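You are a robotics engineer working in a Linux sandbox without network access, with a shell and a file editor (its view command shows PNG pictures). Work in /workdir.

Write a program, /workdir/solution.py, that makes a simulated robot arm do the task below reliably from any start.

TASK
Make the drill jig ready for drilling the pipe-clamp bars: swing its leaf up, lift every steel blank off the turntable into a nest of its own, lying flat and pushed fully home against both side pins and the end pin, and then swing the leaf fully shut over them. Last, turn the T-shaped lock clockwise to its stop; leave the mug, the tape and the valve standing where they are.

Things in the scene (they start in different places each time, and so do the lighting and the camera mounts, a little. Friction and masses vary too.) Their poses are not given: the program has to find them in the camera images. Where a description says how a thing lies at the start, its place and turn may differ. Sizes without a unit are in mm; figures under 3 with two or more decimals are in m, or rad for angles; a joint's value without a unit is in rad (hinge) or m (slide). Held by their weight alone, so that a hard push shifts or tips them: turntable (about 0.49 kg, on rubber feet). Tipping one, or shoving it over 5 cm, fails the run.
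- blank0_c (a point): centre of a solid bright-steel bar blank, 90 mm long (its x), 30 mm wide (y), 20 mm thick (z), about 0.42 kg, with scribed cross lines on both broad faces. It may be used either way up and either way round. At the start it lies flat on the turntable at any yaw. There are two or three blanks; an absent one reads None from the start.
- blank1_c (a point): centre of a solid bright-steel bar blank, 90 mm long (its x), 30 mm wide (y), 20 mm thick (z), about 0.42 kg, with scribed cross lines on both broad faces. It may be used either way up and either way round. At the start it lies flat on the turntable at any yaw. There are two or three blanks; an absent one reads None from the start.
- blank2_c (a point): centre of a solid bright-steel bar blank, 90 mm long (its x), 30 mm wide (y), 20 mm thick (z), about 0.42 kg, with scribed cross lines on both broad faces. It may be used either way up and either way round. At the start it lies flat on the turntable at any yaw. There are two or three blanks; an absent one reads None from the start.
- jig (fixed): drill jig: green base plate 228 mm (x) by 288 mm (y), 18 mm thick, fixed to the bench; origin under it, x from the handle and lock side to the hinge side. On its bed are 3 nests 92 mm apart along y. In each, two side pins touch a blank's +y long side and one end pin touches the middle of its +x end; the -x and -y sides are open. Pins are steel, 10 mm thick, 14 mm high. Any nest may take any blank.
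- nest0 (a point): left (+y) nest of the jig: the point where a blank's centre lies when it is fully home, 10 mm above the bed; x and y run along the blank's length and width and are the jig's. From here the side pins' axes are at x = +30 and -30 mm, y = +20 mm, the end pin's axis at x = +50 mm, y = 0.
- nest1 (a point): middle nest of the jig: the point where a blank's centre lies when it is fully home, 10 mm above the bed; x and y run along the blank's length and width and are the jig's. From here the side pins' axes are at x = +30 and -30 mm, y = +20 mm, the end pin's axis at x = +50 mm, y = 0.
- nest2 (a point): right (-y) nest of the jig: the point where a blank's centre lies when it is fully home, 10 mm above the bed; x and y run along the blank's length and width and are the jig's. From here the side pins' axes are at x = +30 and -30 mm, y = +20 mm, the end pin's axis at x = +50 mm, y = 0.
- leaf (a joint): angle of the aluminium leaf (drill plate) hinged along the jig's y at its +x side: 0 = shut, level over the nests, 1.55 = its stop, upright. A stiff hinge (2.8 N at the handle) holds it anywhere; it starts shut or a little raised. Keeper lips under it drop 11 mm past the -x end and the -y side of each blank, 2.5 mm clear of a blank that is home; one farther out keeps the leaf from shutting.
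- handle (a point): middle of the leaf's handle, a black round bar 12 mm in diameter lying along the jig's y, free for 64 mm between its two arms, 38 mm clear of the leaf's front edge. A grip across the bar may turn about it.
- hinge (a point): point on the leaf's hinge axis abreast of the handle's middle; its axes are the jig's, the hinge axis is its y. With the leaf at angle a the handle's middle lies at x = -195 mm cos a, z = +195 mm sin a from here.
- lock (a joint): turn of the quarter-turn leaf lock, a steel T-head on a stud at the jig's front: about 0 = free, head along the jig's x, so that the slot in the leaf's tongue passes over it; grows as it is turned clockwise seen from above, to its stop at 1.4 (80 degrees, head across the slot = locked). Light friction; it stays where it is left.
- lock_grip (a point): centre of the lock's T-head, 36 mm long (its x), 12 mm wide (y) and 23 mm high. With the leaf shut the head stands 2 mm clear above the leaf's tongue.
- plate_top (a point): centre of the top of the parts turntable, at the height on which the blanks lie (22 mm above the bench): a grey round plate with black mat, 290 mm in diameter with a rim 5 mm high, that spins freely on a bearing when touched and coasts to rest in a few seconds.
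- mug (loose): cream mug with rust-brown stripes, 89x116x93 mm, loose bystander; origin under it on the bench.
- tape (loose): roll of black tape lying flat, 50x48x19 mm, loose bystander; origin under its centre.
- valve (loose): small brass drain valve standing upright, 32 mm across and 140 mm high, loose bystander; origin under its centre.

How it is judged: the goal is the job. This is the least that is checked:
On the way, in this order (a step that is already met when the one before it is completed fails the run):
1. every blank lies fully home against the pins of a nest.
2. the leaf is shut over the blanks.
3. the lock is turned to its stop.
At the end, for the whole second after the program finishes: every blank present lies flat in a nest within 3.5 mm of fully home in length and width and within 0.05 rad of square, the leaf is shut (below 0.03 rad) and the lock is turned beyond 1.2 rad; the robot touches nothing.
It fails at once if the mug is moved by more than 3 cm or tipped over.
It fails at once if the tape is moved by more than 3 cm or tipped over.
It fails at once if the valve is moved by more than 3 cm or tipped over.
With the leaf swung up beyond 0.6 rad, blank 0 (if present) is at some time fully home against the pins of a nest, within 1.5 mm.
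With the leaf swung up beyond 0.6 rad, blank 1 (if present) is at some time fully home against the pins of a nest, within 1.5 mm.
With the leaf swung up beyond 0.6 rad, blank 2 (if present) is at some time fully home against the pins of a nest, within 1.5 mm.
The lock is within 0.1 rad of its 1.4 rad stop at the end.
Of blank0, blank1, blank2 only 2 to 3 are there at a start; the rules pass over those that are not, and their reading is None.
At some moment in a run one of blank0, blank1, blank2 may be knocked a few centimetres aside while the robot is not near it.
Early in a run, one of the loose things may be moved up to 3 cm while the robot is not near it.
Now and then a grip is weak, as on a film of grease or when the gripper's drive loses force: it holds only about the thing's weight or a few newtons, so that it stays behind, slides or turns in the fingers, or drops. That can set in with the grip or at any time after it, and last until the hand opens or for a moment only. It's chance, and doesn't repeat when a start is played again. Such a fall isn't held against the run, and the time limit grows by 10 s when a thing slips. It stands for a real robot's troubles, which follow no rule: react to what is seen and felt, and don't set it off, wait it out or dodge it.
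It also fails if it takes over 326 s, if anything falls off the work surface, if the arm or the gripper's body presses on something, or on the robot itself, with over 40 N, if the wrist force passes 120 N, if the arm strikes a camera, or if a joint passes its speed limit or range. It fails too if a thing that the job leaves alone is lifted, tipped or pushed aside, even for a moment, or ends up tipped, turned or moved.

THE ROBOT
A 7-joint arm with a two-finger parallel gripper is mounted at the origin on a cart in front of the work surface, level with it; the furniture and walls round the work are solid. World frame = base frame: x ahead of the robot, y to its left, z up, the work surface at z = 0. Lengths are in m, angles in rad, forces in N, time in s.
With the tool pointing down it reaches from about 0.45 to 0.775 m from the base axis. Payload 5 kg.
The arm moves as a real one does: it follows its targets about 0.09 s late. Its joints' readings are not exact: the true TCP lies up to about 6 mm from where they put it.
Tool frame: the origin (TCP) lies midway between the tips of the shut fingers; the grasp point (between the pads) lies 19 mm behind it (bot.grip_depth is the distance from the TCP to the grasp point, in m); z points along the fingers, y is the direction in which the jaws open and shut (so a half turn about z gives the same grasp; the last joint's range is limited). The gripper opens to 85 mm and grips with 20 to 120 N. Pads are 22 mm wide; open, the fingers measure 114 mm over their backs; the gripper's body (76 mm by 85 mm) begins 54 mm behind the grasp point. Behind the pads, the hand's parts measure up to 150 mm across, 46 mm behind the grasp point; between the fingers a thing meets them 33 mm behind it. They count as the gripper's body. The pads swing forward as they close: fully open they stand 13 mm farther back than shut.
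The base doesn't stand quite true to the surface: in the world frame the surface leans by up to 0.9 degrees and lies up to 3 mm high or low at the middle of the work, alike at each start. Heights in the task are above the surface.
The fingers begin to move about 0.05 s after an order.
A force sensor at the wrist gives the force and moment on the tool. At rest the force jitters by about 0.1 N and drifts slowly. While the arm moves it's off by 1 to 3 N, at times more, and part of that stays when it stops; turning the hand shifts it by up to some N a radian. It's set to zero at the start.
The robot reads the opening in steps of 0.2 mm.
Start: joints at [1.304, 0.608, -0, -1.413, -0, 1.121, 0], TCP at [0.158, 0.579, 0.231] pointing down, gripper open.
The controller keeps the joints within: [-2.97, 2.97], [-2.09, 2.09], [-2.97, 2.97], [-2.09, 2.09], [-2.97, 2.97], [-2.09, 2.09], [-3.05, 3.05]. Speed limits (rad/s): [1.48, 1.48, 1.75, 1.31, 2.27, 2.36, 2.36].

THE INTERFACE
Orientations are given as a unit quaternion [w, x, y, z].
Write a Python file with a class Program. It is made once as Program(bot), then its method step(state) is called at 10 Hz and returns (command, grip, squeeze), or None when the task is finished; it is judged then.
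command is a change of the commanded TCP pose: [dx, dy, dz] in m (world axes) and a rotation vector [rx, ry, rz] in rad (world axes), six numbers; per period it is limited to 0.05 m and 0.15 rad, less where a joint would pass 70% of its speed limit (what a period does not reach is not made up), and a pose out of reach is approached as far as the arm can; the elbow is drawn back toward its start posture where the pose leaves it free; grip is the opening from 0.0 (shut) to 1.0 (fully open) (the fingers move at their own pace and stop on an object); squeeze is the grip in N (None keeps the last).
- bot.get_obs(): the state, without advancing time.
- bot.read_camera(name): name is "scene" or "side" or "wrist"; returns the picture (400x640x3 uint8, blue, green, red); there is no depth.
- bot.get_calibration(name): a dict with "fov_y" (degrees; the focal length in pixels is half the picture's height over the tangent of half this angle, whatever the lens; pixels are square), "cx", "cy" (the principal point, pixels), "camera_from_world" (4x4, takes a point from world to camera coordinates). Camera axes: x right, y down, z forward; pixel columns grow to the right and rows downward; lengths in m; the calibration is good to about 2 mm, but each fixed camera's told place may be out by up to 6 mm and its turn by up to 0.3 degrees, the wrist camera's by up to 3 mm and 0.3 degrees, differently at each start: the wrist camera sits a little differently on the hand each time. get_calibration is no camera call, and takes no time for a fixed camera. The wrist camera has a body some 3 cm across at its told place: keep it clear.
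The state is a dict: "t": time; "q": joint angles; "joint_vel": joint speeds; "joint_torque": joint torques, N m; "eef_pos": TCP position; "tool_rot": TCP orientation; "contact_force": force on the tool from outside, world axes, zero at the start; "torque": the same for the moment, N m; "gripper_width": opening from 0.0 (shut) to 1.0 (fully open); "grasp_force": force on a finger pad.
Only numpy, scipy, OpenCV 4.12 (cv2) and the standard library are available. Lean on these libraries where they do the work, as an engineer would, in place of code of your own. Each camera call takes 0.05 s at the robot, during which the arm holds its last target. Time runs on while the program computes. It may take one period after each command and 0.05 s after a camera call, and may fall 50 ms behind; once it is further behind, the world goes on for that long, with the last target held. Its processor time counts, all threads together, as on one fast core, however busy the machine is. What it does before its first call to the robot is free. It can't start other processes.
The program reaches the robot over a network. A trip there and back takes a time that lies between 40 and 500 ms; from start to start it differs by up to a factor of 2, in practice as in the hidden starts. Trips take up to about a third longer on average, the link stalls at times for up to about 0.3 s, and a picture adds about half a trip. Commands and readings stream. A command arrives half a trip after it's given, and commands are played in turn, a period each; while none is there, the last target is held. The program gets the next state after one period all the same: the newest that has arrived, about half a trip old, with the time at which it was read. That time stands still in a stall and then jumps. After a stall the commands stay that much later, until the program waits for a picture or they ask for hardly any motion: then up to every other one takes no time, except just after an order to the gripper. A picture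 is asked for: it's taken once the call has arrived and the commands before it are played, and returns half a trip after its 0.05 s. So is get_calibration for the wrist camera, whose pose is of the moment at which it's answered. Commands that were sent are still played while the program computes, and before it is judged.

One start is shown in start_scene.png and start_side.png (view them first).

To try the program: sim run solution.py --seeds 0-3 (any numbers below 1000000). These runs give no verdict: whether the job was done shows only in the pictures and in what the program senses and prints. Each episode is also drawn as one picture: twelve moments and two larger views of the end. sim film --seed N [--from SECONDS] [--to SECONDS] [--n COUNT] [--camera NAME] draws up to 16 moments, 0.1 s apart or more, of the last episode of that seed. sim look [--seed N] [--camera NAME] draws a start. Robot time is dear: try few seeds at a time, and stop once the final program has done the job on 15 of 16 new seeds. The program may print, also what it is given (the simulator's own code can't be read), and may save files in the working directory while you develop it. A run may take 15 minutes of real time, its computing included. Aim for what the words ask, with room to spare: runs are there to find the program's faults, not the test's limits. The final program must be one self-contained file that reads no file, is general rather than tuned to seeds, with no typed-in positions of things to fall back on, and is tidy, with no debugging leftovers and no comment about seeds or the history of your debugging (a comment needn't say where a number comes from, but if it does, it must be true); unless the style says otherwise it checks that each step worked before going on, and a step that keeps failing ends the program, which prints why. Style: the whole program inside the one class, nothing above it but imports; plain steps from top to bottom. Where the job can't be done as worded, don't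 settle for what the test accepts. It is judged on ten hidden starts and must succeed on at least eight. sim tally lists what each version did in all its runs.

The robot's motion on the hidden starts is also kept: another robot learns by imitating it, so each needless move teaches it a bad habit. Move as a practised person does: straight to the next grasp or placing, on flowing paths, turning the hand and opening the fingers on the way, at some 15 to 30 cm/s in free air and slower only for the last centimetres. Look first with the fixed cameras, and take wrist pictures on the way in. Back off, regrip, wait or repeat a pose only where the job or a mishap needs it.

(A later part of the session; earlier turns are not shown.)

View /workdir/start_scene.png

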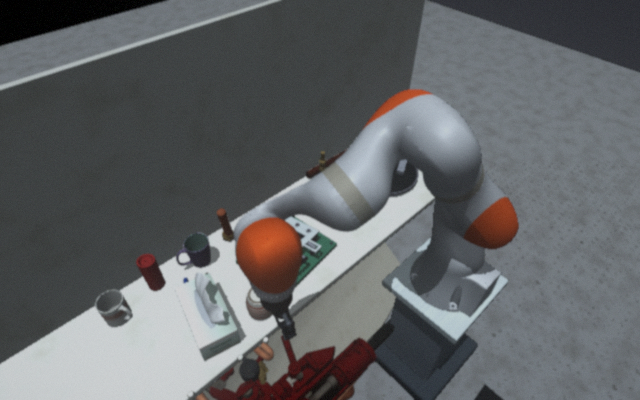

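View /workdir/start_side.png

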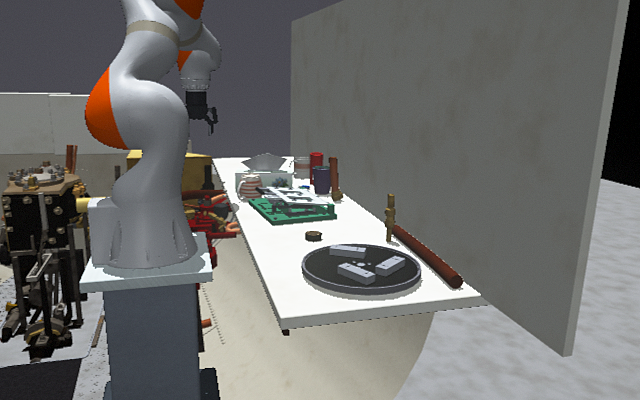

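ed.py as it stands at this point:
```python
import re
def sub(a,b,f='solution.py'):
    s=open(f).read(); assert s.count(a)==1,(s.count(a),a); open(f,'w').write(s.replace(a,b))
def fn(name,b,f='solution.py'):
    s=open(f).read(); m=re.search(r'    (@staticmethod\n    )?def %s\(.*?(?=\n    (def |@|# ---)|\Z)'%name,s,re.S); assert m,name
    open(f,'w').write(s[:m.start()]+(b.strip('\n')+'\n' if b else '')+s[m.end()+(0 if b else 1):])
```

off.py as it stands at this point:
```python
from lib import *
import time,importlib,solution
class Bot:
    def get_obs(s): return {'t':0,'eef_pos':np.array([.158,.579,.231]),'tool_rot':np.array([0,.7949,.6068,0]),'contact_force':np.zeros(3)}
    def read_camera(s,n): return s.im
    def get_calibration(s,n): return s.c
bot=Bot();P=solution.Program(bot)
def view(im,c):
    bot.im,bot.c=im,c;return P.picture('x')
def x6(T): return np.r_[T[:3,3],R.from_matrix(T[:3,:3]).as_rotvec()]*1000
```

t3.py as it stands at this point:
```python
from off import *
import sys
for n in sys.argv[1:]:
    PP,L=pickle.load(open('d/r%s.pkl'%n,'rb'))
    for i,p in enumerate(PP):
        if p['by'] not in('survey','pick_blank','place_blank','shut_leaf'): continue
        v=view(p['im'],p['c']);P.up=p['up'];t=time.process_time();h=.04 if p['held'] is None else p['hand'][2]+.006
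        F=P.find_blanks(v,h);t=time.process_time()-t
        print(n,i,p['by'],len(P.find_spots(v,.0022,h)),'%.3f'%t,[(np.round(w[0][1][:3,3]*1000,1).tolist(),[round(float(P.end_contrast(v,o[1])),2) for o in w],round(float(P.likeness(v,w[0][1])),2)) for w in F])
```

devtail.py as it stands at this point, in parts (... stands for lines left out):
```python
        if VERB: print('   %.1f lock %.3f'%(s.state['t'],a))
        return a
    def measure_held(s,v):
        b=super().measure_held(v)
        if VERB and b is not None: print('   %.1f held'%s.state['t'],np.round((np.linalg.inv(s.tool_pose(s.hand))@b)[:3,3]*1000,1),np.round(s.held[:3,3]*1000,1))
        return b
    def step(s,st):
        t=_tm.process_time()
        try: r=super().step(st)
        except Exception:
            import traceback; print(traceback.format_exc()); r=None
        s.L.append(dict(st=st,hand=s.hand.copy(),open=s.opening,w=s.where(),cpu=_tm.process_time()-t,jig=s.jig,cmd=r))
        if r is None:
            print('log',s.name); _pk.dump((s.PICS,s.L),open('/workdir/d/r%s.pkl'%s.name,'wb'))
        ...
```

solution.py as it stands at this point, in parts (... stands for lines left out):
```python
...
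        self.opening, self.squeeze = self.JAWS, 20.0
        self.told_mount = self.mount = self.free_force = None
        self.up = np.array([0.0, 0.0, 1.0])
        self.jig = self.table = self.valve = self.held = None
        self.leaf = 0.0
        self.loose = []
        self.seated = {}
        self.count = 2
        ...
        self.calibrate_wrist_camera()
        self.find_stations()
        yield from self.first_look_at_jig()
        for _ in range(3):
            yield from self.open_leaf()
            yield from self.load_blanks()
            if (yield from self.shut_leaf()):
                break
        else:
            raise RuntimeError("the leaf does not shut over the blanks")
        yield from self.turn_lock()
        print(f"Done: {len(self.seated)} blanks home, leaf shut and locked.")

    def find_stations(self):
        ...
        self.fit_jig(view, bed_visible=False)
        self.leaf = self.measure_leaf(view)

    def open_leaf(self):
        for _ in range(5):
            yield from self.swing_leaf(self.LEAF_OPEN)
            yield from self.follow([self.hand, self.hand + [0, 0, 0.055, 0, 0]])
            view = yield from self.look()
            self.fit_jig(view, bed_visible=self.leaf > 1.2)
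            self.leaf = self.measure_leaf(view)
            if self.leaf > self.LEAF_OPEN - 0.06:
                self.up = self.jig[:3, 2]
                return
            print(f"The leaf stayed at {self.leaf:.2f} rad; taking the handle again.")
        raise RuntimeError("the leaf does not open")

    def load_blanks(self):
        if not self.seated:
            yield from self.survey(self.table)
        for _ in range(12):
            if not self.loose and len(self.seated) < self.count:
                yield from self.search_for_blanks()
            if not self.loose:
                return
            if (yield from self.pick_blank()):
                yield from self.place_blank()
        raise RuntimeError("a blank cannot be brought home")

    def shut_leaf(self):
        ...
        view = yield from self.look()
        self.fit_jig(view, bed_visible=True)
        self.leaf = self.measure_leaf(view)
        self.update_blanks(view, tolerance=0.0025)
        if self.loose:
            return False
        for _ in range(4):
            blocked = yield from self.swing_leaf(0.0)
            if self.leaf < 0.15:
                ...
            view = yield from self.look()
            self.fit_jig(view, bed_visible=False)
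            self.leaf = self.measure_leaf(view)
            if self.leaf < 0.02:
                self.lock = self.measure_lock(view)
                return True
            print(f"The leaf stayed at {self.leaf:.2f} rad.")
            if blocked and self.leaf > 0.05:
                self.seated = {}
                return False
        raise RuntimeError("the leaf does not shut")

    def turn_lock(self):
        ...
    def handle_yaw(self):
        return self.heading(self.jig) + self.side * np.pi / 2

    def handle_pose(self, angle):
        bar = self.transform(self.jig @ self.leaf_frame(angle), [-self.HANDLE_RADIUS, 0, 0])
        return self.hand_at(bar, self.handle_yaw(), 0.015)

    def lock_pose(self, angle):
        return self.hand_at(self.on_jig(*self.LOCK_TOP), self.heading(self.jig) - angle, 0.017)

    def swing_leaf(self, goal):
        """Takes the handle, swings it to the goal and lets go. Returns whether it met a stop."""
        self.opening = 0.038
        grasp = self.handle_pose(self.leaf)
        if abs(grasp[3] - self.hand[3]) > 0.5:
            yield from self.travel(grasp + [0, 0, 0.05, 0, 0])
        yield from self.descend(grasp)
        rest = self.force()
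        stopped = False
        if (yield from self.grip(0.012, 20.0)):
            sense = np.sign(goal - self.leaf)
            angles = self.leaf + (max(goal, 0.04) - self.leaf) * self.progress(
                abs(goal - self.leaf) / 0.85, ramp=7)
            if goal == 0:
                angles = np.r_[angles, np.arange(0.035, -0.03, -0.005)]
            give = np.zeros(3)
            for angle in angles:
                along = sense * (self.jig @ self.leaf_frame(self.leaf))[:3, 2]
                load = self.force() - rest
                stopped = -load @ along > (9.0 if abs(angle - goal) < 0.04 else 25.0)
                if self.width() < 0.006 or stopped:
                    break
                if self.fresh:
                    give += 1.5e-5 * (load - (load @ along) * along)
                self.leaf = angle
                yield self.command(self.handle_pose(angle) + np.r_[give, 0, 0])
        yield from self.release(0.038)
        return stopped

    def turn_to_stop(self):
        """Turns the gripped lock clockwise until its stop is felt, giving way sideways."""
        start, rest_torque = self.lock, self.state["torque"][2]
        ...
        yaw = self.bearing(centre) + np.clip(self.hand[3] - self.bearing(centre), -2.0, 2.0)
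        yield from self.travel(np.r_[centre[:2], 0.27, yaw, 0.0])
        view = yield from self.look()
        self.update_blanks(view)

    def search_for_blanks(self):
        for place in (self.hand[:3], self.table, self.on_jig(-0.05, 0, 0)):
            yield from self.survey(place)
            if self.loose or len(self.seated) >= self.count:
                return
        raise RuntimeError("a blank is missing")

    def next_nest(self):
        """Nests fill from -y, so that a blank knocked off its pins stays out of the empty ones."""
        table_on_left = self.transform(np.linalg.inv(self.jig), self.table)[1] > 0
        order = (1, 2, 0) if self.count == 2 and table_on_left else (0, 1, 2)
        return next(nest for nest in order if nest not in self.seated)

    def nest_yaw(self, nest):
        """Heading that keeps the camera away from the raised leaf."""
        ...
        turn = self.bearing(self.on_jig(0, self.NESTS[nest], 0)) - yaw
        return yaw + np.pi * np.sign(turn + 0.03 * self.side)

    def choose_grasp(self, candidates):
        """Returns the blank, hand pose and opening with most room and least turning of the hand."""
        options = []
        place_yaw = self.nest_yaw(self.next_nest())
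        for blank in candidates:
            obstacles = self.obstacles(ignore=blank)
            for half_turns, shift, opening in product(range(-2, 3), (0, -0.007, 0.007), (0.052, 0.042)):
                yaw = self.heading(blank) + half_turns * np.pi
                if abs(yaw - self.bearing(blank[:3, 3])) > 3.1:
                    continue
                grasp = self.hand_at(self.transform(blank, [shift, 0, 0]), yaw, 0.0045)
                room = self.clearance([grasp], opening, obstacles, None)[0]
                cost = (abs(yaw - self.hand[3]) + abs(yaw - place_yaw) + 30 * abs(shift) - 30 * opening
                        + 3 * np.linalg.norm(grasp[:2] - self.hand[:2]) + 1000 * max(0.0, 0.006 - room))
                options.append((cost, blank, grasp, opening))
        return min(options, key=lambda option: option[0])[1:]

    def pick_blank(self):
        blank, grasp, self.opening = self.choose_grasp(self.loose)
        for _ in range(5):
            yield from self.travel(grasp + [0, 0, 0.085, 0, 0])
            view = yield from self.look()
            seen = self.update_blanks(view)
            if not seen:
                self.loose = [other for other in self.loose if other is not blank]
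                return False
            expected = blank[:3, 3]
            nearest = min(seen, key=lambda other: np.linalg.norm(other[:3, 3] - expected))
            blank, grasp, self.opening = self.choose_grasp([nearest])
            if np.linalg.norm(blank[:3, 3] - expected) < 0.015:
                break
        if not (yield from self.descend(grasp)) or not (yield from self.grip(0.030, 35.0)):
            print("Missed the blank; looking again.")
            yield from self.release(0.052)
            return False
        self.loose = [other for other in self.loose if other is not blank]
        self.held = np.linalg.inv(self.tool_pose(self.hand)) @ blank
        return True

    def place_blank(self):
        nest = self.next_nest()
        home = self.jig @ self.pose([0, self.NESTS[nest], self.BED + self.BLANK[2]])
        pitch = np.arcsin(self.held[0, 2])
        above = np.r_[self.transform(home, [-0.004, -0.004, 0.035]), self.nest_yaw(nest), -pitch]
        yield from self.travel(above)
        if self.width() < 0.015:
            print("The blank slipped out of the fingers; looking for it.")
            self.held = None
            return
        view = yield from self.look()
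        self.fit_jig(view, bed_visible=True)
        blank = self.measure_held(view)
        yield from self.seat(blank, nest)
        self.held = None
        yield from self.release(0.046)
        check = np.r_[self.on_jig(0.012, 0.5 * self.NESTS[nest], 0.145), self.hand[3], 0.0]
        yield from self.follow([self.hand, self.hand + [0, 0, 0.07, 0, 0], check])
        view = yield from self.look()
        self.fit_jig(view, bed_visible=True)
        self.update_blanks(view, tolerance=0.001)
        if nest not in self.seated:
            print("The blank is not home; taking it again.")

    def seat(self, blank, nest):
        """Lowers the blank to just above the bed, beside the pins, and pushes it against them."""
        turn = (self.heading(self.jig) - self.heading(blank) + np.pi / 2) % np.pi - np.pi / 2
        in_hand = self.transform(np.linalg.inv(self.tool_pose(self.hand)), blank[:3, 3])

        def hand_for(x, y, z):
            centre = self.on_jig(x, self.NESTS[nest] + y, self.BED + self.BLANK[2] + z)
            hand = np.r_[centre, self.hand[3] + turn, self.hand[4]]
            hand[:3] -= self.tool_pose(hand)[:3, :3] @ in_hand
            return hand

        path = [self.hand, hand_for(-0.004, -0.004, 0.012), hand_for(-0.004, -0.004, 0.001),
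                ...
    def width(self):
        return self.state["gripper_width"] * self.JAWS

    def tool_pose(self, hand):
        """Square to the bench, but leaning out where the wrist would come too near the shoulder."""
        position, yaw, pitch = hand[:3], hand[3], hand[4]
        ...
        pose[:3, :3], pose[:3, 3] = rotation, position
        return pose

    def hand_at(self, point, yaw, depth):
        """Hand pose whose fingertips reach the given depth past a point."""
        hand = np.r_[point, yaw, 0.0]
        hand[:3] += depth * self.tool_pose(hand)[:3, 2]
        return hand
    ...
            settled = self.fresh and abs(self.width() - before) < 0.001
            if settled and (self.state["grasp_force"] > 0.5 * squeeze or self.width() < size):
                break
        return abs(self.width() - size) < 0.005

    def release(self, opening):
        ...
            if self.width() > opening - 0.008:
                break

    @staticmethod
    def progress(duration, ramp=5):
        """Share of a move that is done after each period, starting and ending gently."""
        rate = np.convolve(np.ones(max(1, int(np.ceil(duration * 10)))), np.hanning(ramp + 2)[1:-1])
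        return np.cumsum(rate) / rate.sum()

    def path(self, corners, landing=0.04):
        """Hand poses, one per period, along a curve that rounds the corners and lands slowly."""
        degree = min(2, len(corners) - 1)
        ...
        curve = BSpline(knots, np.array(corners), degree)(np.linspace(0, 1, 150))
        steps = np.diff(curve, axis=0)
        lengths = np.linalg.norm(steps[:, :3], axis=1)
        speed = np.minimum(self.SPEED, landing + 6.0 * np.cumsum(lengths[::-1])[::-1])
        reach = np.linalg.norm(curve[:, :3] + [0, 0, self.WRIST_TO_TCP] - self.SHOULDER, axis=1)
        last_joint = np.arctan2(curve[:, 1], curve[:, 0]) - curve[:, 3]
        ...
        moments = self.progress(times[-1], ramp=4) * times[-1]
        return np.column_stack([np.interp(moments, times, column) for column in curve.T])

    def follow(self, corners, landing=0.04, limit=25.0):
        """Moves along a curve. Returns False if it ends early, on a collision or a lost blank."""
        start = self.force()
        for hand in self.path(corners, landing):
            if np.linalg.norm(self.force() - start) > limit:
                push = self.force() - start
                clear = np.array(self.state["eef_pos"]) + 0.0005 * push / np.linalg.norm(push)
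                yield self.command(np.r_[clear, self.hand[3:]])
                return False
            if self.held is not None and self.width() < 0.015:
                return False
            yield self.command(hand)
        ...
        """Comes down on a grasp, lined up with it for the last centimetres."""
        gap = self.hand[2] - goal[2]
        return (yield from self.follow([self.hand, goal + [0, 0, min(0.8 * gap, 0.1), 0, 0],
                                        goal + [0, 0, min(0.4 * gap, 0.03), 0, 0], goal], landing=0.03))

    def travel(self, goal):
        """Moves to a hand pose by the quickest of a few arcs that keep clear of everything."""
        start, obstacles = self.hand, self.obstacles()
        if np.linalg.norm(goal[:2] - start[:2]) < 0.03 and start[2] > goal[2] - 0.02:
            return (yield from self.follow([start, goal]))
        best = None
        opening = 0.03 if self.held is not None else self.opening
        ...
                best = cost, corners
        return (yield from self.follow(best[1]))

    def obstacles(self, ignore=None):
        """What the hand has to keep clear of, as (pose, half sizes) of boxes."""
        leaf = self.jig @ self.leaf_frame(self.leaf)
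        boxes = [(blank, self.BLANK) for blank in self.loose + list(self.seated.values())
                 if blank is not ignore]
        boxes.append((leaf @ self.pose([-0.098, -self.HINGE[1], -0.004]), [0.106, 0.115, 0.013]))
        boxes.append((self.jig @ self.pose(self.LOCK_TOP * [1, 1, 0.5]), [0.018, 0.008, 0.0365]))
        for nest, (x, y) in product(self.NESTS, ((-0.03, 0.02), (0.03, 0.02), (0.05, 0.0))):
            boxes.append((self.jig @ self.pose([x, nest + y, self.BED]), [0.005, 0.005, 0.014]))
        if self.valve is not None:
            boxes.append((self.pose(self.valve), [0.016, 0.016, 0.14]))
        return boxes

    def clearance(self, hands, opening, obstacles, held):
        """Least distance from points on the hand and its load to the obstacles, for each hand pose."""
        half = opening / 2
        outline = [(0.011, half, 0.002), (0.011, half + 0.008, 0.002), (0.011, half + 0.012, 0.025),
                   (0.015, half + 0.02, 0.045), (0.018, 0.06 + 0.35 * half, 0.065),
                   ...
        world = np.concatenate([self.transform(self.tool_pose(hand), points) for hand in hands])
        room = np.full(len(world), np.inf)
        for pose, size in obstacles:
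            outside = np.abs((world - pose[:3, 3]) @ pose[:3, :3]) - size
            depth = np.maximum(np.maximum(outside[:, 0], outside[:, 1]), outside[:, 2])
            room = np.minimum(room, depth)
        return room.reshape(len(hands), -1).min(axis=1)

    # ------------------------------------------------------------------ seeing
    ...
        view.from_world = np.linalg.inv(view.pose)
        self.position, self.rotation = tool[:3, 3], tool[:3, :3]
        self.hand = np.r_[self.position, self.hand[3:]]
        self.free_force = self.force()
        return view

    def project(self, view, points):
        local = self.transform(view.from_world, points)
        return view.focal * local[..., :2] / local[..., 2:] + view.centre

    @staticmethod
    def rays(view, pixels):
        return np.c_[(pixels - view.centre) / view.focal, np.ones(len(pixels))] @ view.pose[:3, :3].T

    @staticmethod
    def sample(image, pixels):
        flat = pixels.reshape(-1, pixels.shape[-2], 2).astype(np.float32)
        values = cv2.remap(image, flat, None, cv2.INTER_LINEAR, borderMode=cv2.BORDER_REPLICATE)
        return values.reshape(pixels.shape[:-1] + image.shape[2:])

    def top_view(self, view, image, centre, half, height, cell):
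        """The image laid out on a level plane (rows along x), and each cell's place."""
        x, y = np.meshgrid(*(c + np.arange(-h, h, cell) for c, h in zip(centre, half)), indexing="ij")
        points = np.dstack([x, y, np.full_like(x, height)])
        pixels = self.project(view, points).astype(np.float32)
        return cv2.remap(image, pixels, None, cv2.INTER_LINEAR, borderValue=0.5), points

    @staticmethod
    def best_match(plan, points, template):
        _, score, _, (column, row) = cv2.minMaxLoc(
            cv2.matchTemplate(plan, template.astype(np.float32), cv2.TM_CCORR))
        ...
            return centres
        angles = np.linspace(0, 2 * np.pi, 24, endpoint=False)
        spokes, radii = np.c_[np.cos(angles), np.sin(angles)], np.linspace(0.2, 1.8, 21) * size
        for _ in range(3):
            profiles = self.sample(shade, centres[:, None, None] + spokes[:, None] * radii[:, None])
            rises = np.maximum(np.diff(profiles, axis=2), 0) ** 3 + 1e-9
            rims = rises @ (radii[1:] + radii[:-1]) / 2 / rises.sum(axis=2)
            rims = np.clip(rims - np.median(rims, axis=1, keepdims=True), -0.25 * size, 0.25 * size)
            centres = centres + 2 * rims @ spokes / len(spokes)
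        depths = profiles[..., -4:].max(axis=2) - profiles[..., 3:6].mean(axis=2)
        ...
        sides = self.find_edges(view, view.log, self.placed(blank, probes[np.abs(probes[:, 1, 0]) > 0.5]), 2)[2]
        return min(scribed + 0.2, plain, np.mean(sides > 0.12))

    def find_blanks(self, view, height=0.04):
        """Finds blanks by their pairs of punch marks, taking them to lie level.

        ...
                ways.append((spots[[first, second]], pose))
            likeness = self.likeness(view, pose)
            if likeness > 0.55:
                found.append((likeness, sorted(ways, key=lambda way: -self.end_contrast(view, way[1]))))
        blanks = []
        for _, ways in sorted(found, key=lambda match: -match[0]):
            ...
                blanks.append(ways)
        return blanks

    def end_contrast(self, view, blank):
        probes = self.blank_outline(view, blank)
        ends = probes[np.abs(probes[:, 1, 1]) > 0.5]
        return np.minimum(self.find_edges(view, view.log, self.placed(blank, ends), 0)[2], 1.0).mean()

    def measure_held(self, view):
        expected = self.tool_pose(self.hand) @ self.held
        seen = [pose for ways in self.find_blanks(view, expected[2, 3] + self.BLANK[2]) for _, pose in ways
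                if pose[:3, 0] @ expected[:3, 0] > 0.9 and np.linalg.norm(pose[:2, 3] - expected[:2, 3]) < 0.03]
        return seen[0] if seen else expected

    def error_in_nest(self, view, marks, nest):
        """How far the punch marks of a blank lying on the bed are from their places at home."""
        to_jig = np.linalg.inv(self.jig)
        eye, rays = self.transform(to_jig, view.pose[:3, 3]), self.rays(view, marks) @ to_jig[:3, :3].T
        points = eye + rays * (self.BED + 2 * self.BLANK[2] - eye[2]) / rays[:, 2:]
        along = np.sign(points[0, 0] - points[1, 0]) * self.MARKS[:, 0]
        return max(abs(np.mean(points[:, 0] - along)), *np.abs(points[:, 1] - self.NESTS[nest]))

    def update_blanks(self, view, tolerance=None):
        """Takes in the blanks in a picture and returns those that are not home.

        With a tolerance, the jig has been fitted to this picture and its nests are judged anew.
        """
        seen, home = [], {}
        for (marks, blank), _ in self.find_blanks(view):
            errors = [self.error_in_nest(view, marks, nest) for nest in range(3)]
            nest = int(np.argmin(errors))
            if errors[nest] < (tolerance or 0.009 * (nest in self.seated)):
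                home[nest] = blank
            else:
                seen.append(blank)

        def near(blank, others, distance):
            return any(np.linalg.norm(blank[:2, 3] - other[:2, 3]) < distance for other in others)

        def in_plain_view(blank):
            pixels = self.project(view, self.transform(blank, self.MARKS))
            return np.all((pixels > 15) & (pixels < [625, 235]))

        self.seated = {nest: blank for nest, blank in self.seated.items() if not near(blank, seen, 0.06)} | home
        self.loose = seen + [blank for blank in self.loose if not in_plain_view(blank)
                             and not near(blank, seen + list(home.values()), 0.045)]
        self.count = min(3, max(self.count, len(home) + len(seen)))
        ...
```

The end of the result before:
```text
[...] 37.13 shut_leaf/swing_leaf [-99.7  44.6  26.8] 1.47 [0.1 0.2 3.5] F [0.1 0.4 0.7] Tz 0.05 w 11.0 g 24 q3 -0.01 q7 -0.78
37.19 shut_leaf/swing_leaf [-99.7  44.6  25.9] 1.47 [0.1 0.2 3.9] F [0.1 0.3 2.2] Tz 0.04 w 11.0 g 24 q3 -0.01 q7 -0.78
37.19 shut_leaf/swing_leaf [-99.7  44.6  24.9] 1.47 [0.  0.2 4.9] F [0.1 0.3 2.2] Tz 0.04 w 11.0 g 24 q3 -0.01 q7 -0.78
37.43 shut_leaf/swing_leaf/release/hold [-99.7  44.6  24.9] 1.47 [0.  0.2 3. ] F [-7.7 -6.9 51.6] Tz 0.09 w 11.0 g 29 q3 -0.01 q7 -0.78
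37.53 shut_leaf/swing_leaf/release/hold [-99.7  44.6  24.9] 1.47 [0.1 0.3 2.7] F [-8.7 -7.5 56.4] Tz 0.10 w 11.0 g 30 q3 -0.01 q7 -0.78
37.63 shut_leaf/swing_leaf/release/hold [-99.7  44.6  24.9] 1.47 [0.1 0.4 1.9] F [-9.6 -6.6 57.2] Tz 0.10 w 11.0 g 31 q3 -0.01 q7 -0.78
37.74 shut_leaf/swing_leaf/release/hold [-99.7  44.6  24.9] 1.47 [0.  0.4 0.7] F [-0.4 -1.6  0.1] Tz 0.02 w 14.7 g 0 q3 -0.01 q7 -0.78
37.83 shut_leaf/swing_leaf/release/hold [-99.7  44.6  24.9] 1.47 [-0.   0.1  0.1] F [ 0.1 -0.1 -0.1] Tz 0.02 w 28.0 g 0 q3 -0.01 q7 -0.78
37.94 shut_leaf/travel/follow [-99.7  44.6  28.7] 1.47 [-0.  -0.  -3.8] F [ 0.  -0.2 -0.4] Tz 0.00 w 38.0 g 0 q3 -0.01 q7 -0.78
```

```bash
cd /workdir; cat > e5.py <<'E'
from ed import *
sub('''        for _ in range(3):
            yield from self.open_leaf()
            yield from self.load_blanks()
            if (yield from self.shut_leaf()):
                break
''','''        yield from self.open_leaf()
        yield from self.survey(self.table)
        for _ in range(4):
            yield from self.load_blanks()
            if (yield from self.shut_leaf()):
                break
            yield from self.open_leaf()
''')
fn('open_leaf','''
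    def open_leaf(self):
        for attempt in range(6):
            if self.leaf > self.LEAF_OPEN - 0.06:
                self.up = self.jig[:3, 2]
                return
            if attempt:
                print(f"The leaf stayed at {self.leaf:.2f} rad; taking the handle again.")
            yield from self.swing_leaf(self.LEAF_OPEN)
            yield from self.follow([self.hand, self.hand + [0, 0, 0.055, 0, 0]])
            view = yield from self.look()
            self.fit_jig(view, bed_visible=self.leaf > 1.2)
            self.leaf = self.measure_leaf(view)
        raise RuntimeError("the leaf does not open")
''')
fn('load_blanks','''
    def load_blanks(self):
        for _ in range(15):
            if len(self.seated) == len(self.NESTS) or (len(self.seated) >= self.count and not self.loose):
                return
            if not self.loose:
                yield from self.search_for_blanks()
            elif (yield from self.pick_blank()):
                yield from self.place_blank()
        raise RuntimeError("a blank cannot be brought home")
''')
sub('''        if self.loose:
            return False
''','''        if len(self.seated) < self.count:
            print("A blank has left its nest; putting it back.")
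            return False
''')
sub('''            if self.leaf < 0.02:
                self.lock = self.measure_lock(view)
                return True
            print(f"The leaf stayed at {self.leaf:.2f} rad.")
            if blocked and self.leaf > 0.05:
                self.seated = {}
                return False
''','''            if (blocked and self.leaf > 0.03) or (self.leaf < 0.02 and self.blank_between_nests(view)):
                print("A blank is in the leaf's way; opening it again.")
                self.seated = {}
                return False
            if self.leaf < 0.02:
                self.lock = self.measure_lock(view)
                return True
            print(f"The leaf stayed at {self.leaf:.2f} rad; taking the handle again.")
''')
sub('''    def handle_pose(self, angle):
        bar = self.transform(self.jig @ self.leaf_frame(angle), [-self.HANDLE_RADIUS, 0, 0])
        return self.hand_at(bar, self.handle_yaw(), 0.015)
''','''    def handle_pose(self, angle, depth=0.015):
        bar = self.transform(self.jig @ self.leaf_frame(angle), [-self.HANDLE_RADIUS, 0, 0])
        return self.hand_at(bar, self.handle_yaw(), depth)
''')
fn('swing_leaf','''
    def swing_leaf(self, goal):
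        """Takes the handle, swings it to the goal and lets go. Returns whether it met a stop.

        On the way up the bar rolls towards the fingertips, so it is taken deeper at first.
        """
        start, shutting = self.leaf, goal < self.leaf
        depth, rolling = (0.015, 0.0) if shutting else (0.019, 0.0055)
        self.opening = 0.038
        grasp = self.handle_pose(start, depth)
        if abs(grasp[3] - self.hand[3]) > 0.5:
            yield from self.travel(grasp + [0, 0, 0.05, 0, 0])
        yield from self.descend(grasp)
        stopped, give = False, np.zeros(3)
        if (yield from self.grip(0.012, 20.0)):
            end = 0.015 if shutting else goal
            angles = start + (end - start) * self.progress(abs(end - start) / 0.85, ramp=7)
            for angle in np.r_[angles, np.arange(0.012, -0.03, -0.003) if shutting else []]:
                along = (self.jig @ self.leaf_frame(self.leaf))[:3, 2] * (-1 if shutting else 1)
                load = self.force() - self.free_force
                stopped = -load @ along > (10.0 if abs(angle - goal) < 0.04 else 25.0)
                if stopped or self.width() < 0.006:
                    break
                if self.fresh:
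                    give += 1.5e-5 * (load - (load @ along) * along)
                self.leaf = angle
                yield self.command(self.handle_pose(angle, depth - rolling * (angle - start)) + np.r_[give, 0, 0])
        yield from self.release(0.038)
        return stopped
''')
fn('survey','''
    def survey(self, centre, height=0.27):
        """Looks down on a place, by default from high enough to see the whole turntable."""
        self.opening = self.JAWS
        yaw = self.bearing(centre) + np.clip(self.hand[3] - self.bearing(centre), -2.95, 2.95)
        ahead = centre[:2] + 0.02 * np.array([np.cos(yaw), np.sin(yaw)])
        yield from self.travel(np.r_[ahead, height, yaw, 0.0])
        view = yield from self.look()
        if np.linalg.norm(centre[:2] - self.table[:2]) < 0.03 and height > 0.25:
            self.table = self.search_table(view, self.table[:2], (0.24, 0.24))
        return self.update_blanks(view)
''')
fn('search_for_blanks','''
    def search_for_blanks(self):
        places = [self.table, (self.table + self.jig[:3, 3]) / 2, self.on_jig(-0.04, 0, 0)]
        for place in sorted(places, key=lambda place: np.linalg.norm(place - self.hand[:3])):
            yield from self.survey(place)
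            if self.loose or len(self.seated) >= self.count:
                return
        raise RuntimeError("a blank is nowhere to be seen lying on a broad face")
''')
sub('''        return next(nest for nest in order if nest not in self.seated)
''','''        return min((nest for nest in order if nest not in self.seated),
                   key=lambda nest: self.near(self.on_jig(0, self.NESTS[nest], 0), self.loose, 0.06))
''')
fn('choose_grasp','''
    def choose_grasp(self, candidates):
        """Returns the blank, hand pose and opening that leave room and turn the hand least.

        Strays from the turntable come first. A grip far off centre or a shallow one is a last resort.
        """
        options = []
        place_yaw = self.nest_yaw(self.next_nest())
        shapes = list(product((0, -0.007, 0.007, -0.02, 0.02, -0.033, 0.033), (0.052, 0.043, 0.036), (0.0045, -0.001)))
        for blank, half_turns in product(candidates, range(-2, 3)):
            yaw = self.heading(blank) + half_turns * np.pi
            if abs(yaw - self.bearing(blank[:3, 3])) > 3.1:
                continue
            pitch = -np.arcsin(blank[:3, 0] @ self.up) * (-1) ** half_turns
            stray = np.linalg.norm(blank[:2, 3] - self.table[:2]) > self.TABLE_RADIUS
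            effort = (abs(yaw - self.hand[3]) + abs(yaw - place_yaw) - 10 * stray
                      + 3 * np.linalg.norm(blank[:2, 3] - self.hand[:2]))
            obstacles = self.obstacles(ignore=blank)
            for shift, opening, depth in shapes:
                grasp = self.hand_at(self.transform(blank, [shift, 0, 0]), yaw, depth, pitch)
                room = self.clearance([grasp], opening, obstacles, None)[0]
                cost = (effort + 30 * abs(shift) + 20 * (abs(shift) > 0.01) - 30 * opening - 300 * depth
                        + 1000 * max(0.0, 0.006 - room) + 100 * (room < 0.0015))
                options.append((cost, room, blank, grasp, opening))
                if room > 0.006 and shift == 0:
                    break
        return min(options, key=lambda option: option[0])[1:]
''')
fn('pick_blank','''
    def pick_blank(self):
        """Looks at a blank from just above until it is found lying still, and grips it."""
        room, blank, grasp, self.opening = self.choose_grasp(self.loose)
        for _ in range(5):
            expected = blank[:3, 3]
            yield from self.travel(np.r_[grasp[:3] + [0, 0, 0.085], grasp[3], 0.0])
            view = yield from self.look()
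            seen = [other for other in self.update_blanks(view) if self.near(expected, [other], 0.07)]
            if not seen:
                print("A blank is not where it was; looking for it.")
                self.loose = [other for other in self.loose if other is not blank]
                yield from self.survey(expected, 0.2)
                return False
            nearest = min(seen, key=lambda other: np.linalg.norm(other[:3, 3] - expected))
            room, blank, grasp, self.opening = self.choose_grasp([nearest])
            if room < 0.0015:
                room, blank, grasp, self.opening = self.choose_grasp(self.loose)
            if self.near(expected, [blank], 0.015) and abs(grasp[3] - self.hand[3]) < 0.5:
                break
        if room < 0.0015:
            raise RuntimeError("there is no room for the fingers beside any blank")
        if not (yield from self.descend(grasp)) or not (yield from self.grip(0.031, 30.0)):
            print("Missed the blank; looking again.")
            yield from self.release(0.046)
            return False
        self.loose = [other for other in self.loose if other is not blank]
        self.held = np.linalg.inv(self.tool_pose(self.hand)) @ blank
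        return True
''')
fn('place_blank','''
    def place_blank(self):
        nest = self.next_nest()
        square = abs(self.held[0, 3]) < 0.01 and abs(self.held[1, 2]) < 0.1 and self.width() < 0.031
        spot = (-0.004, -0.004, 0.019) if square else (-0.008, -0.016, 0.03)
        yield from self.travel(self.hand_over(nest, spot, self.nest_yaw(nest), -np.arcsin(self.held[0, 2])))
        if self.holding():
            view = yield from self.look()
            self.fit_jig(view, bed_visible=True)
            square &= self.measure_held(view)
            yield from self.seat(nest) if square else self.set_down(nest)
        else:
            print("The blank slipped out of the fingers; looking for it.")
            self.held = None
            yield from self.release(0.046)
            yield from self.survey(np.array(self.state["eef_pos"]), 0.2)
            return
        self.held = None
        yield from self.release(0.046 if square else 0.04)
        check = np.r_[self.on_jig(0.012, 0.5 * self.NESTS[nest], 0.145), self.hand[3], 0.0]
        yield from self.follow([self.hand, self.hand + [0, 0, 0.07, 0, 0], check])
        view = yield from self.look()
        self.fit_jig(view, bed_visible=True)
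        self.update_blanks(view, tolerance=0.001)
        if nest not in self.seated:
            print("The blank is not home yet; taking it again.")

    def hand_over(self, nest, offset, yaw, pitch):
        """Hand pose that holds the blank at an offset from home."""
        home = np.array([0, self.NESTS[nest], self.BED + self.BLANK[2]])
        hand = np.r_[self.on_jig(*(home + offset)), yaw, pitch]
        hand[:3] -= self.tool_pose(hand)[:3, :3] @ self.held[:3, 3]
        return hand
''')
fn('seat','''
    def seat(self, nest):
        """Lowers the blank to just above the bed, pushes it against the pins and eases off."""
        skew = self.heading(self.jig) - self.heading(self.tool_pose(self.hand) @ self.held)
        yaw = self.hand[3] + (skew + np.pi / 2) % np.pi - np.pi / 2
        offsets = (-0.003, -0.003, 0.01), (-0.003, -0.003, 0.0009), (0.0006, 0.0006, 0.0009)
        corners = [self.hand] + [self.hand_over(nest, offset, yaw, self.hand[4]) for offset in offsets]
        yield from self.follow(corners, speed=0.028, limit=12.0)
        pushed = np.zeros(3)
        for period in range(25):
            load = self.jig[:3, :3].T @ (self.free_force - self.force())
            if not self.holding() or np.all((load[:2] > 4.5) | (pushed[:2] > 0.004)):
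                break
            move = np.zeros(3)
            if self.fresh and period:
                move[:2] = np.clip(5e-5 * (8.0 - load[:2]), -4e-4, 4e-4 * (pushed[:2] <= 0.004))
                move[2] = 2e-4 * (load[2] < -8.0)
            pushed += move
            yield self.command(self.hand + np.r_[self.jig[:3, :3] @ move, 0, 0])
        yield self.command(np.r_[self.state["eef_pos"] - 0.0004 * self.up, self.hand[3:]])
        yield from self.hold(1)

    def set_down(self, nest):
        """Lays a blank that is not held squarely beside its nest, to be gripped afresh."""
        print("The blank is not square in the fingers; setting it down.")
        beside = [self.hand_over(nest, (-0.008, -0.016, z), *self.hand[3:]) for z in (0.019, 0.002)]
        yield from self.follow([self.hand, *beside], speed=0.015, limit=4.0)
''')
sub('''    def tool_pose(self, hand):''','''    def holding(self):
        return self.width() > 0.024

    def tool_pose(self, hand):''')
sub("if self.held is not None and self.width() < 0.015:","if self.held is not None and not self.holding():")
sub('''def hand_at(self, point, yaw, depth):''','''def hand_at(self, point, yaw, depth, pitch=0.0):''')
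sub('''hand = np.r_[point, yaw, 0.0]''','''hand = np.r_[point, yaw, pitch]''')
sub("abs(self.width() - size) < 0.005","abs(self.width() - size) < 0.006")
sub("def path(self, corners, landing=0.04):","def path(self, corners, speed=SPEED):")
sub("speed = np.minimum(self.SPEED, landing + 6.0","speed = np.minimum(speed, 0.035 + 6.0")
sub("def follow(self, corners, landing=0.04, limit=25.0):","def follow(self, corners, speed=SPEED, limit=25.0):")
sub("self.path(corners, landing):","self.path(corners, speed):")
sub(", goal], landing=0.03))",", goal]))")
sub('''        if np.linalg.norm(goal[:2] - start[:2]) < 0.03 and start[2] > goal[2] - 0.02:
''','''        if np.linalg.norm(goal[:2] - start[:2]) < 0.03 and min(start[2], goal[2]) > 0.1:
''')
fn('obstacles','''
    def obstacles(self, ignore=None):
        """What the hand has to keep clear of: poses with half sizes (boxes) or radius and half height."""
        leaf = self.jig @ self.leaf_frame(self.leaf)
        things = [(blank, self.BLANK) for blank in self.loose + list(self.seated.values())
                  if blank is not ignore]
        things.append((leaf @ self.pose([-0.098, -self.HINGE[1], -0.004]), [0.106, 0.115, 0.013]))
        things.append((self.jig @ self.pose(self.LOCK_TOP * [1, 1, 0]), [0.018, 0.008, self.LOCK_TOP[2]]))
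        for nest, (x, y) in product(self.NESTS, ((-0.03, 0.02), (0.03, 0.02), (0.05, 0.0))):
            things.append((self.jig @ self.pose([x, nest + y, self.BED]), [0.005, 0.014]))
        things.append((self.jig, [0.115, 0.145, self.BED - 0.002]))
        table = self.transform(np.linalg.inv(self.jig), self.table) * [1, 1, 0]
        things.append((self.jig @ self.pose(table), [self.TABLE_RADIUS + 0.003, self.TABLE_TOP - 0.004]))
        things.append((self.jig @ self.pose([0, 0, -0.054]), [1.0, 0.05]))
        return things + [(self.pose(post), [0.016, 0.14]) for post in self.posts]
''')
sub('''            outside = np.abs((world - pose[:3, 3]) @ pose[:3, :3]) - size
            depth = np.maximum(np.maximum(outside[:, 0], outside[:, 1]), outside[:, 2])
            room = np.minimum(room, depth)
''','''            x, y, z = np.abs(pose[:3, :3].T @ (world - pose[:3, 3]).T)
            beside = np.hypot(x, y) - size[0] if len(size) == 2 else np.maximum(x - size[0], y - size[1])
            room = np.minimum(room, np.maximum(beside, z - size[-1]))
''')
sub("self.jig = self.table = self.valve = self.held = None","self.jig = self.table = self.side = self.held = None\n        self.posts = []")
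sub("        self.leaf = 0.0\n","        self.leaf = self.lock = 0.0\n")
sub('''        self.free_force = self.force()
        return view
''','''        self.free_force = self.force()
        self.note_posts(view)
        return view

    def note_posts(self, view):
        """Notes the foot of each upright brass thing in a picture: its pixel nearest the plumb line."""
        hsv = cv2.cvtColor(view.image.astype(np.uint8), cv2.COLOR_BGR2HSV)
        brass = cv2.morphologyEx(cv2.inRange(hsv, (17, 105, 35), (30, 255, 255)), cv2.MORPH_OPEN, np.ones((5, 5)))
        for contour in cv2.findContours(brass, cv2.RETR_EXTERNAL, cv2.CHAIN_APPROX_NONE)[0]:
            rays = self.rays(view, contour[:, 0])
            reach = rays[:, :2] * view.pose[2, 3] / -rays[:, 2:]
            nearest = np.argmin(np.linalg.norm(reach, axis=1))
            foot = np.r_[view.pose[:2, 3] + reach[nearest], 0.0]
            if cv2.contourArea(contour) > 150 and self.in_plain_view(view, foot) and self.off_course(foot) < 0.22:
                self.posts = [post for post in self.posts if np.linalg.norm(post - foot) > 0.06] + [foot]

    def in_plain_view(self, view, points):
        """Whether points lie in the part of a wrist picture that the fingers never cover."""
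        pixels = self.project(view, points)
        return np.all((pixels > 12) & (pixels < [628, 235]))

    def off_course(self, point):
        """Distance from the line between the middles of the turntable and the jig."""
        course, offset = self.jig[:2, 3] - self.table[:2], point[:2] - self.table[:2]
        return np.linalg.norm(offset - course * np.clip(offset @ course / (course @ course), 0, 1))
''')
fn('find_blanks','''
    def blank_pose(self, view, marks, pitch=0.0, roll=0.0):
        """The pose of a blank whose punch marks show at the given pixels."""
        first, second = (ray / -(ray @ self.up) for ray in self.rays(view, marks))
        spacing = self.MARKS[0, 0] - self.MARKS[1, 0]
        gap, drop = first - second, spacing * np.sin(pitch) * second
        depth = (gap @ drop + np.sqrt(abs((gap @ drop) ** 2 - gap @ gap * (drop @ drop - spacing ** 2)))) / (gap @ gap)
        along = (depth * gap - drop) / spacing
        across = np.cross(self.up, along) / np.cos(pitch)
        pose = np.eye(4)
        pose[:3, :3] = np.column_stack([along, across, np.cross(along, across)]) @ self.turn([roll, 0, 0])
        pose[:3, 3] = view.pose[:3, 3] + depth * first - pose[:3, :3] @ self.MARKS[0]
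        return pose

    def outline_contrast(self, view, blank):
        """How well the ends and the sides of a blank at this pose lie on edges in the picture."""
        probes = self.blank_outline(view, blank)
        strength = np.minimum(self.find_edges(view, view.log, self.placed(blank, probes), 0)[2], 0.5)
        ends = np.abs(probes[:, 1, 1]) > 0.5
        return strength[ends].mean() + strength[~ends].mean()

    def settle_pose(self, view, marks):
        """Finds which way round a blank lies and how it tilts. Level is the likeliest."""
        def merit(guess):
            way, pitch, roll = guess
            pose = self.blank_pose(view, marks[::way], pitch, roll)
            return self.outline_contrast(view, pose) - 0.1 * bool(pitch or roll) - 0.15 * np.hypot(pitch, roll)

        best = max([(1, 0, 0), (-1, 0, 0)], key=merit)
        if merit(best) < 0.8:
            best = max(product((1, -1), np.arange(-5, 6) * 0.09, np.arange(-3, 4) * 0.17), key=merit)
        way, pitch, roll = best
        return marks[::way], self.blank_pose(view, marks[::way], pitch, roll)

    def find_marks(self, view, height=0.04):
        """The pixels of each pair of punch marks that belongs to a blank at about the given height."""
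        found = []
        for pair in combinations(self.find_spots(view, 0.0022, height), 2):
            marks = np.array(pair)
            if np.linalg.norm(marks[0] - marks[1]) > 20:
                blank = self.blank_pose(view, marks)
                if abs(blank[2, 3] + self.BLANK[2] - height) < 0.045 and self.off_course(blank[:3, 3]) < 0.165:
                    found.append((self.likeness(view, blank), marks))
        pairs = []
        for likeness, marks in sorted(found, key=lambda match: -match[0]):
            if likeness > 0.55 and all(np.linalg.norm(marks[:, None] - other, axis=2).min() > 5 for other in pairs):
                pairs.append(marks)
        return pairs
''')
fn('end_contrast','')
fn('measure_held','''
    def measure_held(self, view):
        """Refines the blank's pose in the hand and returns whether it has stayed as it was gripped."""
        tool = self.tool_pose(self.hand)
        tool[:3, :3] = self.rotation
        expected = tool @ self.held
        for marks, way in product(self.find_marks(view, expected[2, 3] + self.BLANK[2]), (1, -1)):
            blank = self.blank_pose(view, marks[::way])
            shift = np.abs(self.transform(np.linalg.inv(expected), blank[:3, 3]))
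            if blank[:3, 0] @ expected[:3, 0] > 0.995 and np.all(shift < [0.004, 0.004, 0.003]):
                self.held = np.linalg.inv(tool) @ blank
                return True
        return False

    def blank_between_nests(self, view):
        """Whether the green of the bed is hidden where it should show beside the shut leaf's bars."""
        strips = [[self.on_jig(x, nest - 0.042 + y, self.BED) for x in np.linspace(-0.02, 0.02, 9)
                   for y in (-0.002, 0.002)] for nest in self.NESTS]
        return np.any(self.sample(view.green, self.project(view, np.array(strips))).mean(axis=1) < 0.25)
''')
fn('update_blanks','''
    def update_blanks(self, view, tolerance=None):
        """Takes in the blanks in a picture and returns those that are not home.

        With a tolerance, the jig has been fitted to this picture and its nests are judged anew.
        """
        seen, home = [], {}
        for pair in self.find_marks(view):
            marks, blank = self.settle_pose(view, pair)
            errors = [self.error_in_nest(view, marks, nest) for nest in range(len(self.NESTS))]
            nest = int(np.argmin(errors))
            if errors[nest] < (tolerance or 0.009 * (nest in self.seated)):
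                home[nest] = blank
            else:
                seen.append(blank)
        self.seated = {nest: blank for nest, blank in self.seated.items()
                       if not self.near(blank[:3, 3], seen, 0.075)} | home
        self.loose = seen + [blank for blank in self.loose
                             if not self.in_plain_view(view, self.transform(blank, self.MARKS))
                             and not self.near(blank[:3, 3], seen + list(home.values()), 0.04)]
        self.count = min(len(self.NESTS), max(self.count, len(home) + len(seen)))
        return seen
''')
sub('''    @staticmethod
    def heading(pose):''','''    @staticmethod
    def near(point, poses, distance):
        return any(np.linalg.norm(point[:2] - pose[:2, 3]) < distance for pose in poses)

    @staticmethod
    def heading(pose):''')
sub('''        b=super().measure_held(v)
        if VERB and b is not None: print('   %.1f held'%s.state['t'],np.round((np.linalg.inv(s.tool_pose(s.hand))@b)[:3,3]*1000,1),np.round(s.held[:3,3]*1000,1))
''','''        h=s.held; b=super().measure_held(v)
        if VERB: print('   %.1f held'%s.state['t'],b,np.round(h[:3,3]*1000,1),np.round(s.held[:3,3]*1000,1))
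''','devtail.py')
sub("        s.L.append(","""        if DROP and r is not None:
            if s.where().endswith('place_blank/travel/follow') and s.held is not None:
                s.k=getattr(s,'k',0)+1
                if s.k==1: s.tries=getattr(s,'tries',0)+1; s.u=np.random.default_rng(int(s.name)+s.tries).uniform(.15,.95); s.p0=s.hand[:2].copy(); s.far=np.linalg.norm(s.p0-s.table[:2])<.14 and s.__dict__.get('last')!=len(s.seated)
                goal=s.on_jig(0,s.NESTS[s.next_nest()],0)[:2]
                if s.far and np.linalg.norm(s.hand[:2]-s.p0)>s.u*np.linalg.norm(goal-s.p0): s.far=False; s.dropping=2; s.last=len(s.seated); print('   %.1f FORCED DROP'%st['t'],s.hand[:3])
            else: s.k=0
            if getattr(s,'dropping',0): s.dropping-=1; r=(r[0],.42,r[2])
        s.L.append(""",'devtail.py')
sub("VERB=True","VERB=True\nDROP=False",'devtail.py')
E
python3 e5.py; cat > go.sh <<'E'
cat solution.py devtail.py > dev.py; case "$2" in *q*) sed -i 's/^VERB=True/VERB=False/' dev.py;; esac;  case "$2" in *d*) sed -i 's/^DROP=False/DROP=True/' dev.py;; esac; sim run dev.py --seeds $1 | grep -v drawn
E
cat > t3.py <<'E'
from off import *
import sys
for n in sys.argv[1:]:
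    PP,L=pickle.load(open('d/r%s.pkl'%n,'rb'));P.posts=[]
    for i,p in enumerate(PP):
        if p['by'] not in('survey','pick_blank','place_blank','shut_leaf'): continue
        v=view(p['im'],p['c']);P.up=p['up'];P.jig=p['jig'];P.table=p['table'];t=time.process_time();h=.04 if p['held'] is None else p['hand'][2]+.006
        P.note_posts(v)
        F=[P.settle_pose(v,m) for m in P.find_marks(v,h)];t=time.process_time()-t
        print(n,i,p['by'][:6],'H' if p['held'] is not None else ' ','%.2f'%t,*['%s %.2f %.2f c%.2f l%.2f|'%(np.round(b[:3,3]*1000).astype(int),b[:3,0]@P.up,b[:3,1]@P.up,P.outline_contrast(v,b),P.likeness(v,b)) for m,b in F])
    print('posts',P.posts)
E
python3 t3.py 90104 90112 90096 10722 90118
```

```text
90104 4 survey   0.24 [444 100  33] 0.00 0.00 c1.00 l1.00| [434 241  34] -0.00 -0.00 c1.00 l0.89| [519 156  34] -0.00 0.00 c1.00 l0.83|
90104 5 pick_b   0.01 [520 155  33] 0.00 0.00 c1.00 l1.00| [434 241  34] -0.00 0.00 c1.00 l0.93|
90104 6 place_ H 0.11 [ 470 -312   64] -0.00 0.00 c0.64 l0.85|
90104 7 place_   0.01 [ 476 -309   25] -0.00 0.00 c0.96 l0.93|
90104 8 pick_b   0.02 [520 155  32] 0.00 0.00 c1.00 l0.88| [444  99  33] 0.00 -0.00 c1.00 l0.88|
90104 9 pick_b   0.01 [520 156  34] -0.00 0.00 c0.95 l0.88|
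90104 10 place_ H 0.23 [ 486 -222   66] 0.00 -0.00 c0.64 l0.95| [ 476 -309   25] 0.00 0.00 c0.62 l0.85|
90104 11 place_   0.02 [ 491 -219   26] 0.00 0.00 c1.00 l0.97| [ 476 -309   25] 0.00 0.00 c0.89 l0.95|
90104 12 survey   0.06 [ 491 -219   26] -0.00 -0.00 c0.94 l1.00| [ 476 -310   24] -0.00 0.00 c1.00 l0.98|
90104 13 survey   0.27 [442  92  33] -0.00 0.00 c1.00 l0.97|
90104 14 pick_b   0.01 [442  93  32] 0.00 0.00 c1.00 l0.94|
90104 15 place_ H 0.21 [ 502 -131   66] -0.00 -0.00 c0.67 l0.95| [ 491 -218   25] 0.00 -0.00 c0.66 l0.89|
90104 16 place_   0.03 [ 475 -310   24] 0.00 -0.00 c0.90 l0.97| [ 491 -219   25] -0.00 -0.00 c0.99 l0.93| [ 507 -128   26] 0.00 0.00 c0.81 l0.75|
posts []
90112 4 survey   0.57 [439 239  39] 0.00 -0.00 c1.00 l0.95| [467 340  40] 0.00 -0.00 c1.00 l0.79|
90112 5 pick_b   0.01 [468 340  40] 0.00 0.00 c1.00 l0.88|
90112 6 place_ H 0.02 [ 478 -246   69] -0.00 0.00 c0.81 l0.88|
90112 7 place_   0.02 [ 483 -244   30] 0.00 0.00 c0.97 l0.94|
90112 8 pick_b   0.01
90112 9 survey   0.41 [455 299  38] 0.00 -0.00 c1.00 l1.00| [297 332  43] -0.00 0.00 c0.34 l0.58|
90112 10 pick_b   0.01 [456 300  39] -0.00 -0.00 c1.00 l0.89|
90112 11 place_ H 0.10 [ 473 -339   69] -0.00 0.00 c0.78 l0.92|
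90112 12 place_   0.02 [ 483 -243   30] -0.00 -0.00 c0.88 l0.92| [ 478 -337   29] -0.00 0.00 c0.91 l0.89|
90112 13 pick_b   0.01 [ 484 -244   30] 0.00 0.00 c0.94 l1.00| [ 478 -337   29] -0.00 0.00 c0.94 l0.94|
90112 14 place_ H 0.11 [ 474 -339   65] -0.00 -0.00 c0.79 l0.92|
90112 15 place_   0.02 [ 483 -244   30] 0.00 -0.00 c0.87 l0.90| [ 478 -337   30] -0.00 -0.00 c0.96 l0.89|
90112 16 pick_b   0.01 [ 484 -244   30] 0.00 -0.00 c0.94 l1.00| [ 478 -338   30] -0.00 -0.00 c0.95 l0.91|
90112 17 place_ H 0.02 [ 474 -339   69] 0.00 0.00 c0.84 l0.92|
90112 18 place_   0.03 [ 483 -244   30] -0.00 0.00 c0.88 l0.91| [ 478 -336   30] -0.00 0.00 c0.97 l0.88|
90112 19 pick_b   0.02
90112 20 pick_b   0.04
90112 21 survey   0.80
90112 22 survey   0.39
90112 23 pick_b   0.02
90112 24 survey   0.51
90112 25 pick_b   0.01
90112 26 survey   0.16
90112 27 pick_b   0.01
90112 28 survey   0.22
90112 29 pick_b   0.01
90112 30 survey   0.19
90112 31 survey   0.32
90112 32 survey   0.12 [ 476 -336   28] 0.00 -0.00 c1.00 l1.00| [ 481 -243   30] 0.00 0.00 c1.00 l1.00|
posts []
90096 4 survey   0.25 [ 503 -141   34] 0.00 -0.00 c1.00 l1.00| [ 410 -201   33] -0.00 -0.00 c1.00 l0.80| [ 484 -246   33] 0.00 0.00 c0.97 l0.79|
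90096 5 pick_b   0.02 [ 411 -202   33] 0.00 -0.00 c0.93 l1.00| [ 504 -142   34] -0.00 0.00 c1.00 l0.91|
90096 6 place_ H 0.01 [493 157  72] -0.00 0.00 c0.81 l0.96|
90096 7 place_   0.01 [498 162  32] 0.00 -0.00 c0.97 l0.92|
90096 8 pick_b   0.01 [ 410 -200   33] 0.00 0.00 c1.00 l0.96|
90096 9 place_ H 0.12 [504 250  73] 0.00 0.00 c0.80 l0.95| [499 162  33] 0.00 -0.00 c0.75 l0.82|
90096 10 place_   0.03 [509 253  33] -0.00 0.00 c1.00 l0.89| [498 162  33] 0.00 -0.00 c0.86 l0.78|
90096 11 pick_b   0.01 [ 485 -244   32] -0.00 -0.00 c1.00 l0.99|
90096 12 place_ H 0.03 [514 341  74] -0.00 -0.00 c0.82 l0.97| [509 253  34] 0.00 0.00 c0.81 l0.92|
90096 13 place_   0.05 [498 162  33] 0.00 0.00 c0.92 l0.95| [509 253  34] 0.00 -0.00 c0.98 l0.91| [519 345  34] -0.00 0.00 c0.95 l0.85|
90096 14 shut_l   0.15 [507 254  34] -0.00 -0.00 c0.96 l1.00| [472 321  34] 0.00 0.00 c1.00 l0.73|
90096 16 pick_b   0.02 [499 162  33] 0.00 0.00 c0.86 l0.98| [474 320  34] 0.00 -0.00 c0.98 l0.89|
90096 17 survey   0.14 [473 320  33] 0.00 -0.00 c1.00 l0.83| [508 253  32] 0.00 0.00 c0.89 l0.67|
90096 18 pick_b   0.02 [498 162  32] -0.00 0.00 c0.85 l0.98| [474 320  34] -0.00 0.00 c0.97 l0.88|
90096 19 place_ H 0.11 [514 340  74] 0.00 0.00 c0.78 l0.97|
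90096 20 place_   0.04 [498 162  32] 0.00 0.00 c0.86 l0.95| [509 253  33] 0.00 -0.00 c0.98 l0.91| [519 345  34] -0.00 -0.00 c0.92 l0.87|
90096 21 shut_l   0.12 [506 254  33] -0.00 -0.00 c0.97 l1.00| [517 345  34] -0.00 0.00 c1.00 l0.91|
90096 22 shut_l   0.03
posts [array([ 0.6309, -0.0066,  0.    ]), array([0.6558, 0.4154, 0.    ])]
10722 3 survey   0.04 [ 554 -194   33] -0.00 -0.00 c1.00 l1.00| [ 445 -149   33] 0.00 -0.00 c1.00 l0.89|
10722 4 pick_b   0.01 [ 445 -146   34] 0.00 0.00 c0.91 l0.98| [ 554 -192   33] 0.00 -0.00 c1.00 l0.87|
10722 5 place_ H 0.11 [478 135  71] -0.00 0.00 c0.70 l0.93|
10722 6 place_   0.02 [486 142  32] -0.00 -0.00 c0.96 l1.00|
10722 7 pick_b   0.01 [ 445 -145   33] 0.00 -0.00 c1.00 l0.92|
10722 8 place_ H 0.22 [467 225  71] -0.00 0.00 c0.76 l0.95| [487 142  32] 0.00 -0.00 c0.76 l0.95|
10722 9 place_   0.02 [486 142  32] -0.00 0.00 c0.91 l1.00| [470 232  33] 0.00 -0.00 c0.94 l0.93|
10722 10 shut_l   0.01 [465 233  32] 0.00 0.00 c0.95 l1.00|
10722 11 shut_l   0.02
posts []
90118 4 survey   0.16 [ 428 -177   33] -0.00 0.00 c1.00 l1.00| [ 403 -265   33] -0.00 0.00 c0.99 l0.87|
90118 5 pick_b   0.01 [ 429 -178   33] 0.00 0.00 c0.94 l1.00| [ 404 -266   33] -0.00 -0.00 c0.89 l1.00|
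90118 6 place_ H 0.10 [553  99  73] 0.00 0.00 c0.70 l0.95|
90118 7 place_   0.01 [559 104  33] 0.00 0.00 c0.89 l0.95|
90118 8 pick_b   0.01 [ 429 -176   33] -0.00 -0.00 c0.89 l1.00|
90118 9 place_ H 0.21 [552 192  73] 0.00 -0.00 c0.69 l0.99| [559 104  33] 0.00 -0.00 c0.69 l0.93|
90118 10 place_   0.02 [556 196  33] -0.00 -0.00 c0.91 l1.00| [559 104  33] 0.00 0.00 c0.80 l0.99|
90118 11 shut_l   0.03 [554 196  33] 0.00 -0.00 c0.93 l0.93|
90118 12 shut_l   0.01
posts []
```

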